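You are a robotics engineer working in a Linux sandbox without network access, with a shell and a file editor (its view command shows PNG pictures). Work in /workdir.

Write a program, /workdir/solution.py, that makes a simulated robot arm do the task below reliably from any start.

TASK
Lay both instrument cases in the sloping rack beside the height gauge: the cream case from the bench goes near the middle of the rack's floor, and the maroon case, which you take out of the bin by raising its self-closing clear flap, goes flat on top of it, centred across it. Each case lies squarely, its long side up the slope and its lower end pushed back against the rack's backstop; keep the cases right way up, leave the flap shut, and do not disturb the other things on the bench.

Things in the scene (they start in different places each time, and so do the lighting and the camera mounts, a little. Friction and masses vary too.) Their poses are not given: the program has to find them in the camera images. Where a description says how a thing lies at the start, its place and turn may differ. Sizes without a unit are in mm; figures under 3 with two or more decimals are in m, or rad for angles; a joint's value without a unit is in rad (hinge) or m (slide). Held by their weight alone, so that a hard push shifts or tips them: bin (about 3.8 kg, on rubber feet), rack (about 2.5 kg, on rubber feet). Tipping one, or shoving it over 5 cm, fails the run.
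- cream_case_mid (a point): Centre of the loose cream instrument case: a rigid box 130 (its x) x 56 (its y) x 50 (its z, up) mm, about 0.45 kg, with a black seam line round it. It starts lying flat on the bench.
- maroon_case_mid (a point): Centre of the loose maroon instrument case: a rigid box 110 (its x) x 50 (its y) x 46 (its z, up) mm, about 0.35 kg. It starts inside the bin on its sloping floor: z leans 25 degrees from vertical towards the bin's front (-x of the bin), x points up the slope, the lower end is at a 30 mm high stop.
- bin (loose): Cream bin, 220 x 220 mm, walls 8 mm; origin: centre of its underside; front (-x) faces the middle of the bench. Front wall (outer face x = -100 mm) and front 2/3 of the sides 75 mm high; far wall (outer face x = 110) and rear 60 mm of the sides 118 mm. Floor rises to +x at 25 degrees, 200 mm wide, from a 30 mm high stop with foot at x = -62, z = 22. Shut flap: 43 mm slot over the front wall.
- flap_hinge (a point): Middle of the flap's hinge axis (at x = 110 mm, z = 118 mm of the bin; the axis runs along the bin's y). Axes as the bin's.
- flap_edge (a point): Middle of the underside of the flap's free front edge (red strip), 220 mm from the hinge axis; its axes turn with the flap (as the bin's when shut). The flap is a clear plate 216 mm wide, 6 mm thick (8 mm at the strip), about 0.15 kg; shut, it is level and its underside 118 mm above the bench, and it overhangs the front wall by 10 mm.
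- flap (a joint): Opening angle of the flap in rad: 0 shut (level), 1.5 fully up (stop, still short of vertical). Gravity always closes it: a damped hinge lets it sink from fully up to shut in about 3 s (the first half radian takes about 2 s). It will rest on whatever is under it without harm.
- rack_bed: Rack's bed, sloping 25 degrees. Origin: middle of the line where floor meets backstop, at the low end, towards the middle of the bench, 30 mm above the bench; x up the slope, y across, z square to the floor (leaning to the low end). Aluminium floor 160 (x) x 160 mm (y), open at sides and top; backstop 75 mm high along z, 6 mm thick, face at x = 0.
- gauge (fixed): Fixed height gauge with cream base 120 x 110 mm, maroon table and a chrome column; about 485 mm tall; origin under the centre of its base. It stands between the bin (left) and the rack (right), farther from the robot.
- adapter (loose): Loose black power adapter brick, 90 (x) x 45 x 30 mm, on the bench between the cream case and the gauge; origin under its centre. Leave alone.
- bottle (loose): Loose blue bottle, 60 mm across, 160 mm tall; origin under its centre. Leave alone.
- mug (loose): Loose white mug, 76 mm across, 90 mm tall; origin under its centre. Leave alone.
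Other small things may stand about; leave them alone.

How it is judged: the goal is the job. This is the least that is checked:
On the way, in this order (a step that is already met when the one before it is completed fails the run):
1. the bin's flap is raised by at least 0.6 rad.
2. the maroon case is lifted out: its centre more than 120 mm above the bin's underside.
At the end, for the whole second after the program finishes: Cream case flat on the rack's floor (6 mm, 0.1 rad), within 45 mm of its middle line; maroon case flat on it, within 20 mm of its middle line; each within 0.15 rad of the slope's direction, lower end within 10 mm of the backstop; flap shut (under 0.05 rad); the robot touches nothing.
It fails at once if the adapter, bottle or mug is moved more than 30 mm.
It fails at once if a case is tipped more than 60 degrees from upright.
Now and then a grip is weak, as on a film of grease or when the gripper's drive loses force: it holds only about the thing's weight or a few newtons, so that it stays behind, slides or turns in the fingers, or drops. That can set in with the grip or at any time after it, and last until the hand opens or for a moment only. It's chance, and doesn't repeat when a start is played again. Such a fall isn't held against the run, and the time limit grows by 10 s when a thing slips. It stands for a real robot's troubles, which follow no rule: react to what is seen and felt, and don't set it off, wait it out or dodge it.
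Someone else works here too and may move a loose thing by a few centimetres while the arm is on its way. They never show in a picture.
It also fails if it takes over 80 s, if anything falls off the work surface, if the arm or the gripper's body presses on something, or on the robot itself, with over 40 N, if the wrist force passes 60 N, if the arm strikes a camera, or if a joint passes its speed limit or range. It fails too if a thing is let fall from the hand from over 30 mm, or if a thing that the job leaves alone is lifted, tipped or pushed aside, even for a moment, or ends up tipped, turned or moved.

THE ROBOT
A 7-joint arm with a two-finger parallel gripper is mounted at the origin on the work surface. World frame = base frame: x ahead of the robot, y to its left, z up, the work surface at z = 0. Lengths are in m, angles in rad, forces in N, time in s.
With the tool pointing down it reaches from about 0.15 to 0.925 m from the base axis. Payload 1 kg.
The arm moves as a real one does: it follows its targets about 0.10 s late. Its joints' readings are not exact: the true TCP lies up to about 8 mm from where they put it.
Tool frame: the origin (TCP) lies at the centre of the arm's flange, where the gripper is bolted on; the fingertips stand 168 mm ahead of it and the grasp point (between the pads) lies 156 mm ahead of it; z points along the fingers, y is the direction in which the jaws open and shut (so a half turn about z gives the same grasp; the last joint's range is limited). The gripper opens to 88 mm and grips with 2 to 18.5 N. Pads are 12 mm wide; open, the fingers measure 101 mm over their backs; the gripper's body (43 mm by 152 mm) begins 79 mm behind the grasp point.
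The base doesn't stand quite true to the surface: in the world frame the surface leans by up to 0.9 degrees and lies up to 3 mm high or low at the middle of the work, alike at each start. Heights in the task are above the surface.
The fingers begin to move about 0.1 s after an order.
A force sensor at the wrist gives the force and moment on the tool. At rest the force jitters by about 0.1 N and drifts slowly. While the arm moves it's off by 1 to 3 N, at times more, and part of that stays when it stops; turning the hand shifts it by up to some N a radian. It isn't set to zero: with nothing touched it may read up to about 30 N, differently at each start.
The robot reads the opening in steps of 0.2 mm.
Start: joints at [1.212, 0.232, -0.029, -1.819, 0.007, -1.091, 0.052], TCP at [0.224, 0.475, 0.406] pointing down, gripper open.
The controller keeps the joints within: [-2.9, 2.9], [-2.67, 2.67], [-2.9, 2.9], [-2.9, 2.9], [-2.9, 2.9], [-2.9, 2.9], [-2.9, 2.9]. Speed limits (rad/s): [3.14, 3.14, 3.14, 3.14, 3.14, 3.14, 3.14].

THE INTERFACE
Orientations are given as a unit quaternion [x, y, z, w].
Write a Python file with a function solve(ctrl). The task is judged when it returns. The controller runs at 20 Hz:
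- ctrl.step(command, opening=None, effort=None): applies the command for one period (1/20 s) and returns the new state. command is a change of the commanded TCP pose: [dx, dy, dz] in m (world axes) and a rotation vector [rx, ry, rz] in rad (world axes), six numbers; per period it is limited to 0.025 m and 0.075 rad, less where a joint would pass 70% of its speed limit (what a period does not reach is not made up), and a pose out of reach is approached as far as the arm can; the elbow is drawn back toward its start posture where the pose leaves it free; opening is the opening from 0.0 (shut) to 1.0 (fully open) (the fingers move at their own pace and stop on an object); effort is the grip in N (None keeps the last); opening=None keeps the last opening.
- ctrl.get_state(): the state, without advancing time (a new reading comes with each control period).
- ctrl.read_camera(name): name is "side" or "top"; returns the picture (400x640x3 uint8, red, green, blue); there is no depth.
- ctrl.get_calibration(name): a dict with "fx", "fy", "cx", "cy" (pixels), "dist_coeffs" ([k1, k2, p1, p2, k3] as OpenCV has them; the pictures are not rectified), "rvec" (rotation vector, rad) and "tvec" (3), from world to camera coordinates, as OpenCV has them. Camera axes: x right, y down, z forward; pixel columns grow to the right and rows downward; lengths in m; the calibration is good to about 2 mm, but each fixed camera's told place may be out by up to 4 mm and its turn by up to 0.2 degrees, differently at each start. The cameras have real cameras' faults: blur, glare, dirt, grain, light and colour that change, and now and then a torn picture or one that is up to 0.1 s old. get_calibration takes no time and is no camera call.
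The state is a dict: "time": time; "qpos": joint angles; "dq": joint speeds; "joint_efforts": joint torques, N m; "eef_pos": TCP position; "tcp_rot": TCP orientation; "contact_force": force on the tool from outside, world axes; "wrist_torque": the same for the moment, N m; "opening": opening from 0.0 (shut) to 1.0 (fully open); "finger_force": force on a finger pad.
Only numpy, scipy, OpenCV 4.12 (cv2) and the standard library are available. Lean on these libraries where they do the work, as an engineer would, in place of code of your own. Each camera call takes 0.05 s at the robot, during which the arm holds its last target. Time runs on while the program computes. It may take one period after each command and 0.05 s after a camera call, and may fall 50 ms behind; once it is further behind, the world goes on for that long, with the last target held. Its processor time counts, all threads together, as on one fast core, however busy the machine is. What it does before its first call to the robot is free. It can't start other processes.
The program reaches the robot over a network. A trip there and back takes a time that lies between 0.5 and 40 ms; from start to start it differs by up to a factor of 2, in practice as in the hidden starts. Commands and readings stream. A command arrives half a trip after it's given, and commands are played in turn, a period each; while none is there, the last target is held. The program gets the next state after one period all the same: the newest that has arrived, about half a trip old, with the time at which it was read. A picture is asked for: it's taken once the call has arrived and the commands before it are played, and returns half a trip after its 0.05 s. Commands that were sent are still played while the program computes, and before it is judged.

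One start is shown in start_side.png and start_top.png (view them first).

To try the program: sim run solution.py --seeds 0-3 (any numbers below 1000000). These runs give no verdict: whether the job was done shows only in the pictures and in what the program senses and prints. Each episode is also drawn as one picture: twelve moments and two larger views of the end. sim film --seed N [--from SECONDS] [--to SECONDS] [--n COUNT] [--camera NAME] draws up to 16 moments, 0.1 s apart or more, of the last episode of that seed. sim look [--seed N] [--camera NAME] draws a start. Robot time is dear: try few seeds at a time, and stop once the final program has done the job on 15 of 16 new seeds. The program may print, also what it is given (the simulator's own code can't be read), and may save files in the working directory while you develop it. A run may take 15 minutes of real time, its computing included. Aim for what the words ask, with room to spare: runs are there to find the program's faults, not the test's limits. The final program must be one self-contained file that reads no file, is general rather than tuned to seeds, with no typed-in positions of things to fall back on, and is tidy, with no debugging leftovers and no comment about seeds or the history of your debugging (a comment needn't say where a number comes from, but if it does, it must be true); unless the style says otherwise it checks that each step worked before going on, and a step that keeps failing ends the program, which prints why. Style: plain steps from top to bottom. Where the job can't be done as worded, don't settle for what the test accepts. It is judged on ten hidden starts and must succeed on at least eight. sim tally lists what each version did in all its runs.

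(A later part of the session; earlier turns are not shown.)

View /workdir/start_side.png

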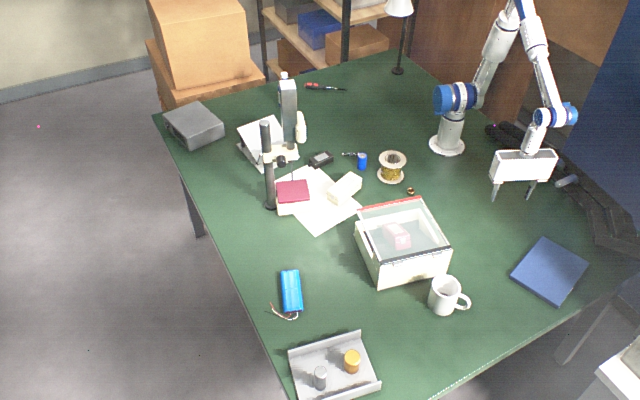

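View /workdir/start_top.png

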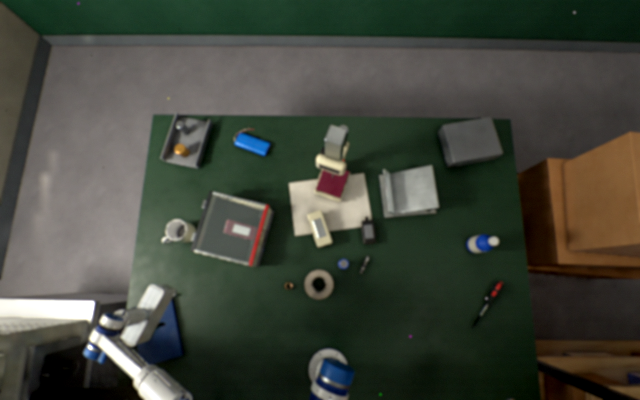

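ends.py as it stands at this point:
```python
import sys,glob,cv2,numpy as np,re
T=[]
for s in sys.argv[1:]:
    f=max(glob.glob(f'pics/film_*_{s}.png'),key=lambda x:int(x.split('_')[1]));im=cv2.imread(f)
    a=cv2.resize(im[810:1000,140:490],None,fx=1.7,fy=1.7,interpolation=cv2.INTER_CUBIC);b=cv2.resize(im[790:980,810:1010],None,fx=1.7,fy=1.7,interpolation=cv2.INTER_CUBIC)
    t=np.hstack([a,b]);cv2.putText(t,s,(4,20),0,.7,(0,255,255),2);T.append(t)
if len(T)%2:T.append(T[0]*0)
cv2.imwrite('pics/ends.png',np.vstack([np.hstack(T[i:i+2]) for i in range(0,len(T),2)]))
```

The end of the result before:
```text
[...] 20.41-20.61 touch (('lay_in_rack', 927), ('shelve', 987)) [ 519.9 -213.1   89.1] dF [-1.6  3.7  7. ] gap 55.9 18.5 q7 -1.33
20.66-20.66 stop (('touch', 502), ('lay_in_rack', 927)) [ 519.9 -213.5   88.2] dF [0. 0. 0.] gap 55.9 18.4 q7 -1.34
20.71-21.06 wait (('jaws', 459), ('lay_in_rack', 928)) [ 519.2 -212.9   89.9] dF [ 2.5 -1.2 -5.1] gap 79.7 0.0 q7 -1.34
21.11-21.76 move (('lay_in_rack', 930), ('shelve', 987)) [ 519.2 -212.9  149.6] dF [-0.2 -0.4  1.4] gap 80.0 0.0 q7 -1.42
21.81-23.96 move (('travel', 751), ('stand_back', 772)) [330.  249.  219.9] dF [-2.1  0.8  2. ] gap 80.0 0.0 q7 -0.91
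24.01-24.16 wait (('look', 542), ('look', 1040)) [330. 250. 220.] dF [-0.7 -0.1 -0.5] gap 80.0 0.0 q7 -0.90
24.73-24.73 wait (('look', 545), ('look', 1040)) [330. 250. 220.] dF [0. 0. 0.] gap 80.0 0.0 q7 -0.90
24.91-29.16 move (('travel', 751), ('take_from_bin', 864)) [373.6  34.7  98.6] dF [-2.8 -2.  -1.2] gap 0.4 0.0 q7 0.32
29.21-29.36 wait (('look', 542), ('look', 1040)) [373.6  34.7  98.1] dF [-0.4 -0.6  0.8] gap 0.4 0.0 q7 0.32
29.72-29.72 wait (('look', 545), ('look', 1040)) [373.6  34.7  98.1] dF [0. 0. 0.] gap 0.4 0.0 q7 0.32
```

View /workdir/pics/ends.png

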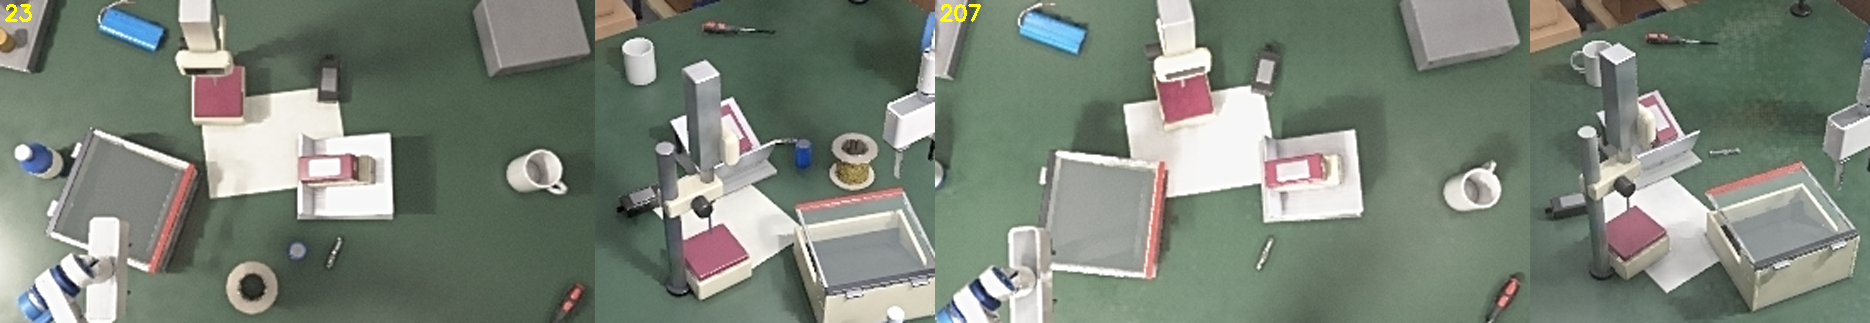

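```bash
cd /workdir && md5sum solution.py && sim run solution.py --seeds 300-305 && python3 ends.py 300 301 302 303 304 305
```

View /workdir/pics/ends.png

```text
a1f58a274ad6f68e466036fc55017548  solution.py
seed 300: ran (54.07 s, 1.43 s of it while the program computed)
  peaks (forces smoothed over 0.04 s; joint_speed as a share of its limit): {'wrist_N': 19.48, 'joint_speed': 0.44}; upsets: ['cream_case was moved 15 mm at 3.9 s']
  printed:
    the cream case has been moved
    cream case: -2 mm from the backstop, 0 mm from the middle line, turned 0.04 rad
    maroon case: -1 mm from the backstop, -2 mm from the middle line, turned 0.02 rad
    done
seed 301: ran (54.58 s, 1.23 s of it while the program computed)
  peaks (forces smoothed over 0.04 s; joint_speed as a share of its limit): {'wrist_N': 9.15, 'joint_speed': 0.4}; upsets: ['cream_case was moved 23 mm at 3.2 s']
  printed:
    the cream case has been moved
    cream case: -6 mm from the backstop, 4 mm from the middle line, turned -0.03 rad
    maroon case: 1 mm from the backstop, 5 mm from the middle line, turned -0.03 rad
    done
seed 302: ran (54.86 s, 1.46 s of it while the program computed)
  peaks (forces smoothed over 0.04 s; joint_speed as a share of its limit): {'wrist_N': 20.6, 'joint_speed': 0.43}; upsets: ['cream_case was moved 35 mm at 3.9 s']
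  printed:
    the cream case has been moved
    cream case: -0 mm from the backstop, 3 mm from the middle line, turned 0.02 rad
    maroon case: -4 mm from the backstop, 4 mm from the middle line, turned -0.01 rad
    done
seed 303: ran (68.97 s, 1.89 s of it while the program computed)
  peaks (forces smoothed over 0.04 s; joint_speed as a share of its limit): {'wrist_N': 16.35, 'joint_speed': 0.52}
  printed:
    the cream case hangs from one end
    the cream case hangs from one end
    cream case: -2 mm from the backstop, 3 mm from the middle line, turned 0.02 rad
    at 39 s the case slipped out of the fingers
    maroon case: -1 mm from the backstop, 2 mm from the middle line, turned -0.01 rad
    done
seed 304: ran (47.6 s, 1.47 s of it while the program computed)
  peaks (forces smoothed over 0.04 s; joint_speed as a share of its limit): {'wrist_N': 13.09, 'joint_speed': 0.58}
  printed:
    cream case: -6 mm from the backstop, 2 mm from the middle line, turned -0.02 rad
    maroon case: -6 mm from the backstop, 1 mm from the middle line, turned -0.01 rad
    done
seed 305: ran (53.82 s, 1.43 s of it while the program computed)
  peaks (forces smoothed over 0.04 s; joint_speed as a share of its limit): {'wrist_N': 19.2, 'joint_speed': 0.45}; upsets: ['cream_case was moved 32 mm at 3.4 s']
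  printed:
    the cream case has been moved
    cream case: felt home, but too pale to see
    maroon case: -0 mm from the backstop, -3 mm from the middle line, turned -0.00 rad
    done
seed 300 drawn, picture: /workdir/pics/film_105_300.png
seed 301 drawn, picture: /workdir/pics/film_105_301.png
seed 302 drawn, picture: /workdir/pics/film_105_302.png
seed 303 drawn, picture: /workdir/pics/film_105_303.png
seed 304 drawn, picture: /workdir/pics/film_105_304.png
seed 305 drawn, picture: /workdir/pics/film_105_305.png
6 run
```

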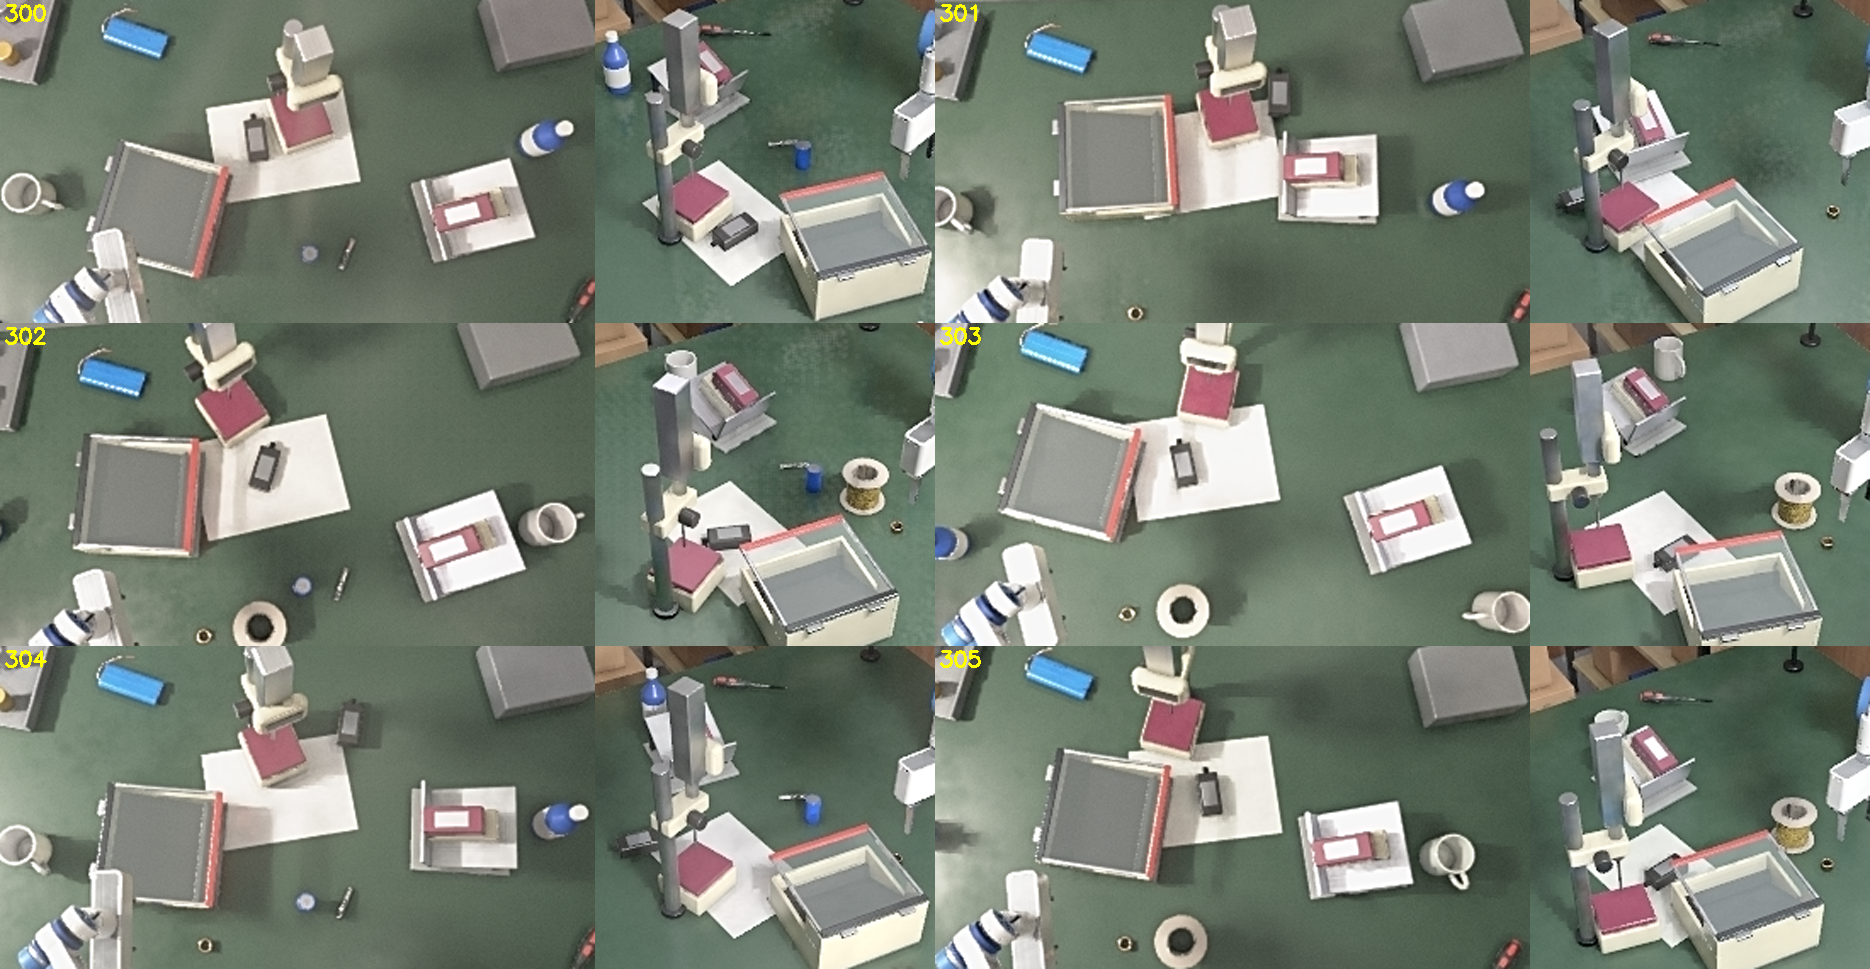

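```bash
cd /workdir && sim film --seed 303 --from 5.5 --to 15 --n 12 --camera side; sim film --seed 303 --from 37 --to 41.4 --n 12 --camera side; python3 - <<'E'
import cv2,glob,numpy as np
f=sorted(glob.glob('pics/part_*_303.png'),key=lambda x:int(x.split('_')[1]))
out=[]
for p in f[-2:]:
    im=cv2.imread(p);print(im.shape)
    h,w=im.shape[0]//4,im.shape[1]//3
    if im.shape[1]==1200 and im.shape[0]==1200:
        T=[cv2.resize(im[r*h+90:r*h+210,c*w+160:c*w+280],None,fx=2.6,fy=2.6,interpolation=cv2.INTER_CUBIC) for r in range(4) for c in range(3)]
    else:
        h,w=im.shape[0]//3,im.shape[1]//4
        T=[cv2.resize(im[r*h+68:r*h+158,c*w+120:c*w+210],None,fx=3.4,fy=3.4,interpolation=cv2.INTER_CUBIC) for r in range(3) for c in range(4)]
    out+=[np.hstack(T[:6]),np.hstack(T[6:])]
cv2.imwrite('pics/e.png',np.vstack(out))
E
```

View /workdir/pics/e.png

```text
picture: /workdir/pics/part_7_303.png
picture: /workdir/pics/part_8_303.png
(675, 1200, 3)
(675, 1200, 3)
```

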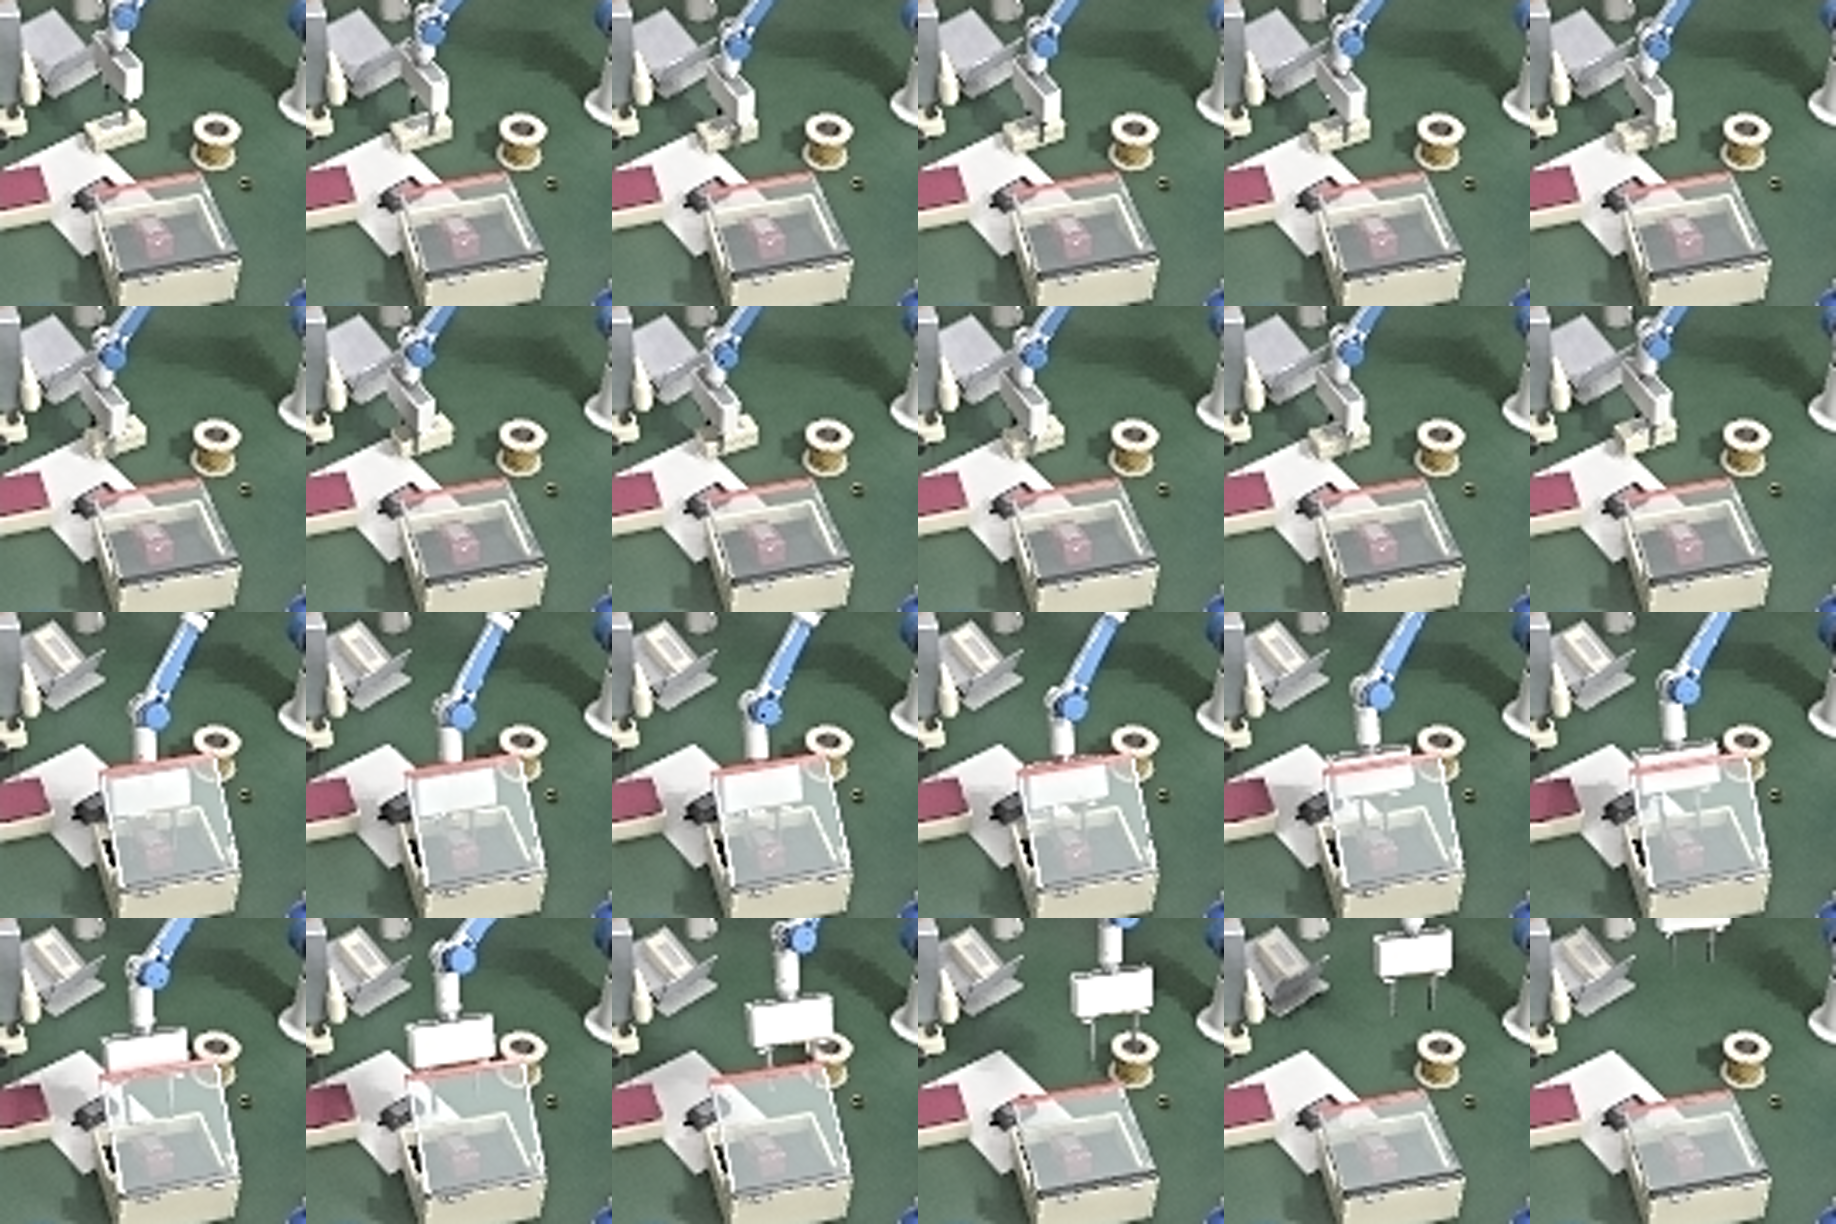

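```bash
cd /workdir && sim run solution.py --seeds 306-310 && python3 ends.py 306 307 308 309 310
```

View /workdir/pics/ends.png

```text
seed 306: ran (49.87 s, 1.42 s of it while the program computed)
  peaks (forces smoothed over 0.04 s; joint_speed as a share of its limit): {'wrist_N': 12.07, 'joint_speed': 0.55}; upsets: ['cream_case was moved 31 mm at 3.5 s']
  printed:
    the cream case has been moved
    cream case: felt home, but too pale to see
    maroon case: -1 mm from the backstop, 4 mm from the middle line, turned 0.01 rad
    done
seed 307: ran (47.84 s, 1.52 s of it while the program computed)
  peaks (forces smoothed over 0.04 s; joint_speed as a share of its limit): {'wrist_N': 12.74, 'joint_speed': 0.51}
  printed:
    cream case: -4 mm from the backstop, 8 mm from the middle line, turned -0.04 rad
    maroon case: -1 mm from the backstop, 7 mm from the middle line, turned -0.01 rad
    done
seed 308: ran (52.35 s, 1.63 s of it while the program computed)
  peaks (forces smoothed over 0.04 s; joint_speed as a share of its limit): {'wrist_N': 13.28, 'joint_speed': 0.54}; upsets: ['cream_case was moved 21 mm at 3.4 s']
  printed:
    the cream case has been moved
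    cream case: 1 mm from the backstop, 0 mm from the middle line, turned -0.02 rad
    maroon case: -2 mm from the backstop, -1 mm from the middle line, turned -0.02 rad
    done
seed 309: ran (55.04 s, 2.13 s of it while the program computed)
  peaks (forces smoothed over 0.04 s; joint_speed as a share of its limit): {'wrist_N': 9.47, 'joint_speed': 0.56}
  printed:
    at 9 s the case slipped out of the fingers
    cream case: felt home, but too pale to see
    maroon case: -3 mm from the backstop, 9 mm from the middle line, turned 0.01 rad
    done
seed 310: ran (45.41 s, 1.32 s of it while the program computed)
  peaks (forces smoothed over 0.04 s; joint_speed as a share of its limit): {'wrist_N': 24.15, 'joint_speed': 0.56}
  printed:
    cream case: -5 mm from the backstop, 1 mm from the middle line, turned 0.04 rad
    maroon case: -3 mm from the backstop, 2 mm from the middle line, turned 0.00 rad
    done
seed 306 drawn, picture: /workdir/pics/film_110_306.png
seed 307 drawn, picture: /workdir/pics/film_110_307.png
seed 308 drawn, picture: /workdir/pics/film_110_308.png
seed 309 drawn, picture: /workdir/pics/film_110_309.png
seed 310 drawn, picture: /workdir/pics/film_110_310.png
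5 run
```

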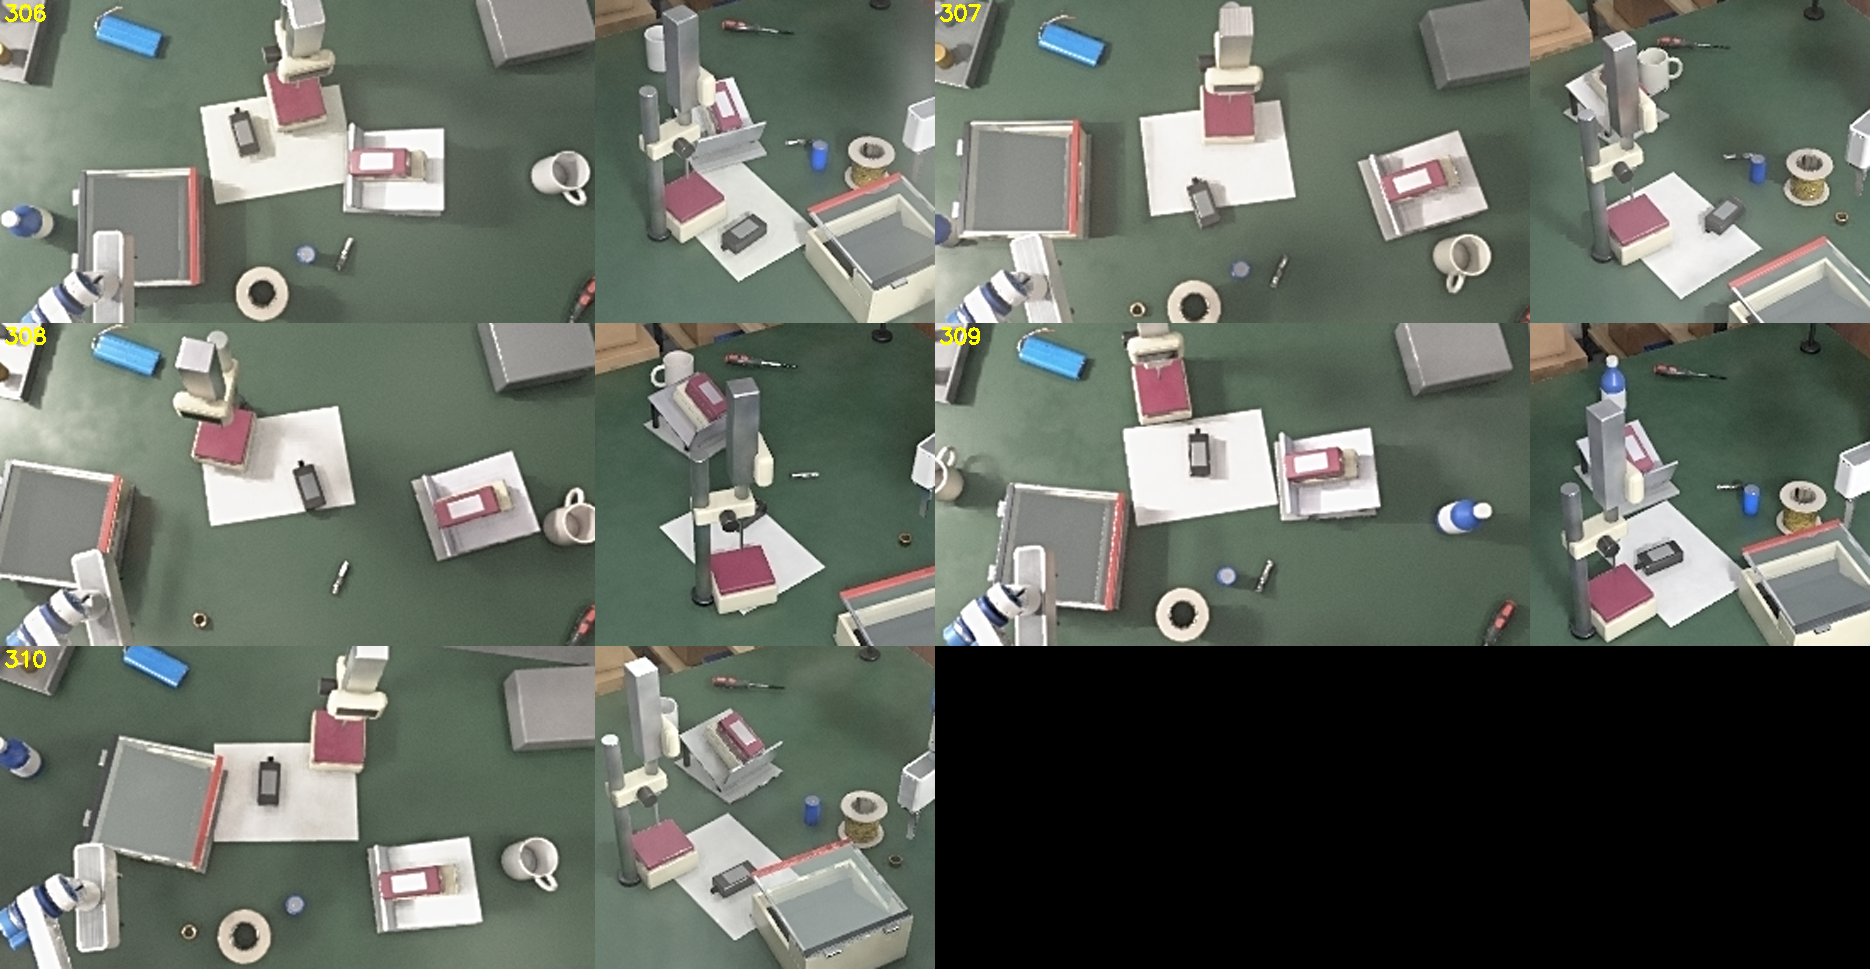

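```bash
cd /workdir && sim run solution.py --seeds 311-315 && python3 ends.py 311 312 313 314 315; sim tally | tail -8; md5sum solution.py
```

View /workdir/pics/ends.png

```text
seed 311: ran (48.7 s, 1.45 s of it while the program computed)
  peaks (forces smoothed over 0.04 s; joint_speed as a share of its limit): {'wrist_N': 15.99, 'joint_speed': 0.39}
  printed:
    cream case: felt home, but too pale to see
    maroon case: 0 mm from the backstop, 3 mm from the middle line, turned -0.01 rad
    done
seed 312: ran (52.34 s, 1.21 s of it while the program computed)
  peaks (forces smoothed over 0.04 s; joint_speed as a share of its limit): {'wrist_N': 16.56, 'joint_speed': 0.58}; upsets: ['cream_case was moved 31 mm at 5.5 s']
  printed:
    the cream case has been moved
    cream case: -5 mm from the backstop, -0 mm from the middle line, turned -0.03 rad
    maroon case: 1 mm from the backstop, -2 mm from the middle line, turned -0.02 rad
    done
seed 313: ran (49.19 s, 1.28 s of it while the program computed)
  peaks (forces smoothed over 0.04 s; joint_speed as a share of its limit): {'wrist_N': 17.74, 'joint_speed': 0.54}; upsets: ['cream_case was moved 16 mm at 2.8 s']
  printed:
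    the cream case has been moved
    cream case: -0 mm from the backstop, 6 mm from the middle line, turned -0.01 rad
    maroon case: -1 mm from the backstop, 5 mm from the middle line, turned -0.02 rad
    done
seed 314: ran (51.07 s, 1.46 s of it while the program computed)
  peaks (forces smoothed over 0.04 s; joint_speed as a share of its limit): {'wrist_N': 12.54, 'joint_speed': 0.57}; upsets: ['cream_case was moved 18 mm at 3.7 s']
  printed:
    the cream case has been moved
    cream case: -7 mm from the backstop, 8 mm from the middle line, turned -0.03 rad
    maroon case: -0 mm from the backstop, 4 mm from the middle line, turned -0.04 rad
    done
seed 315: ran (50.08 s, 1.52 s of it while the program computed)
  peaks (forces smoothed over 0.04 s; joint_speed as a share of its limit): {'wrist_N': 9.79, 'joint_speed': 0.45}
  printed:
    cream case: felt home, but too pale to see
    maroon case: -2 mm from the backstop, 3 mm from the middle line, turned -0.02 rad
    done
seed 311 drawn, picture: /workdir/pics/film_115_311.png
seed 312 drawn, picture: /workdir/pics/film_115_312.png
seed 313 drawn, picture: /workdir/pics/film_115_313.png
seed 314 drawn, picture: /workdir/pics/film_115_314.png
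seed 315 drawn, picture: /workdir/pics/film_115_315.png
5 run
version 12, dbg_112.py: 1 runs, on seeds 112; peak wrist force 13 N, highest fall 0 mm, largest shift of a thing to be left alone 0 mm
version 13, dbg_113.py: 1 runs, on seeds 113; peak wrist force 18 N, highest fall 0 mm, largest shift of a thing to be left alone 0 mm
version 14, dbg.py: 2 runs, on seeds 18,120; peak wrist force 16 N, highest fall 0 mm, largest shift of a thing to be left alone 0 mm
version 15, solution.py: 10 runs, on seeds 200-209; peak wrist force 25 N, highest fall 0 mm, largest shift of a thing to be left alone 0 mm
version 16, dbg.py: 1 runs, on seeds 207; peak wrist force 18 N, highest fall 0 mm, largest shift of a thing to be left alone 0 mm
version 17, dbg.py: 1 runs, on seeds 23; peak wrist force 13 N, highest fall 0 mm, largest shift of a thing to be left alone 0 mm
version 18, dbg.py: 1 runs, on seeds 207; peak wrist force 14 N, highest fall 0 mm, largest shift of a thing to be left alone 0 mm
version 19, solution.py as it stands: 16 runs, on seeds 300-315; peak wrist force 24 N, highest fall 0 mm, largest shift of a thing to be left alone 0 mm
a1f58a274ad6f68e466036fc55017548  solution.py
```

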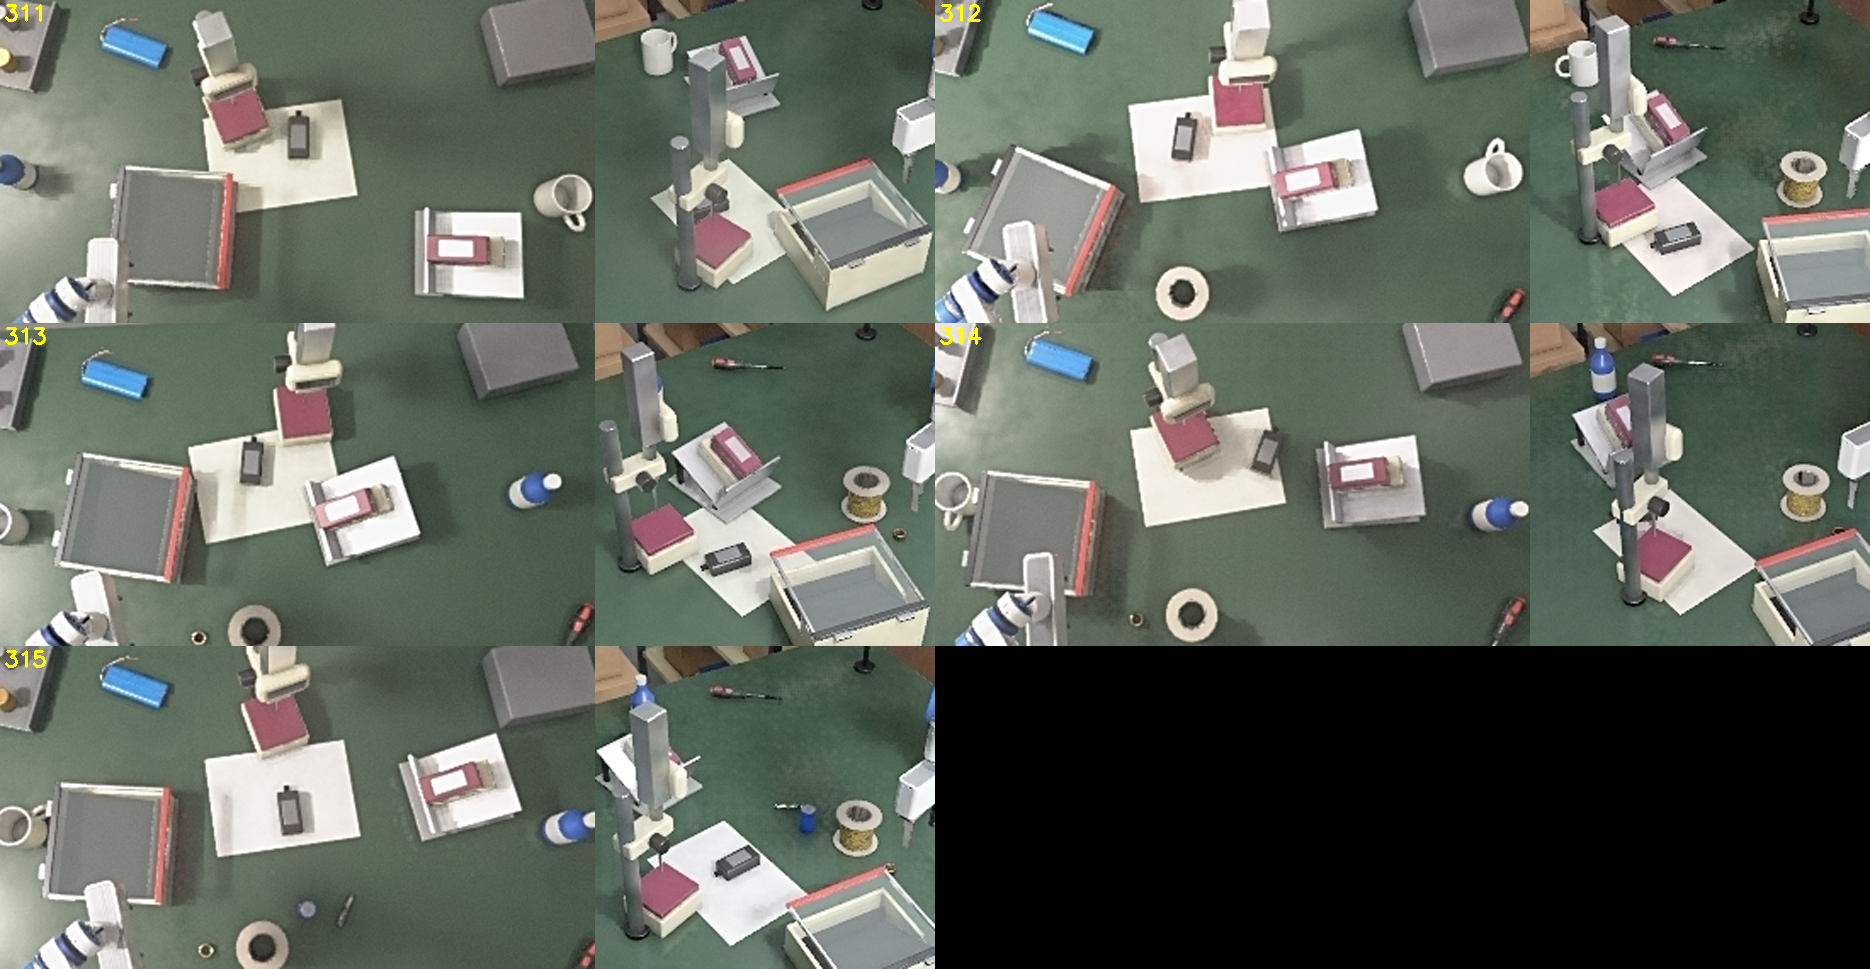

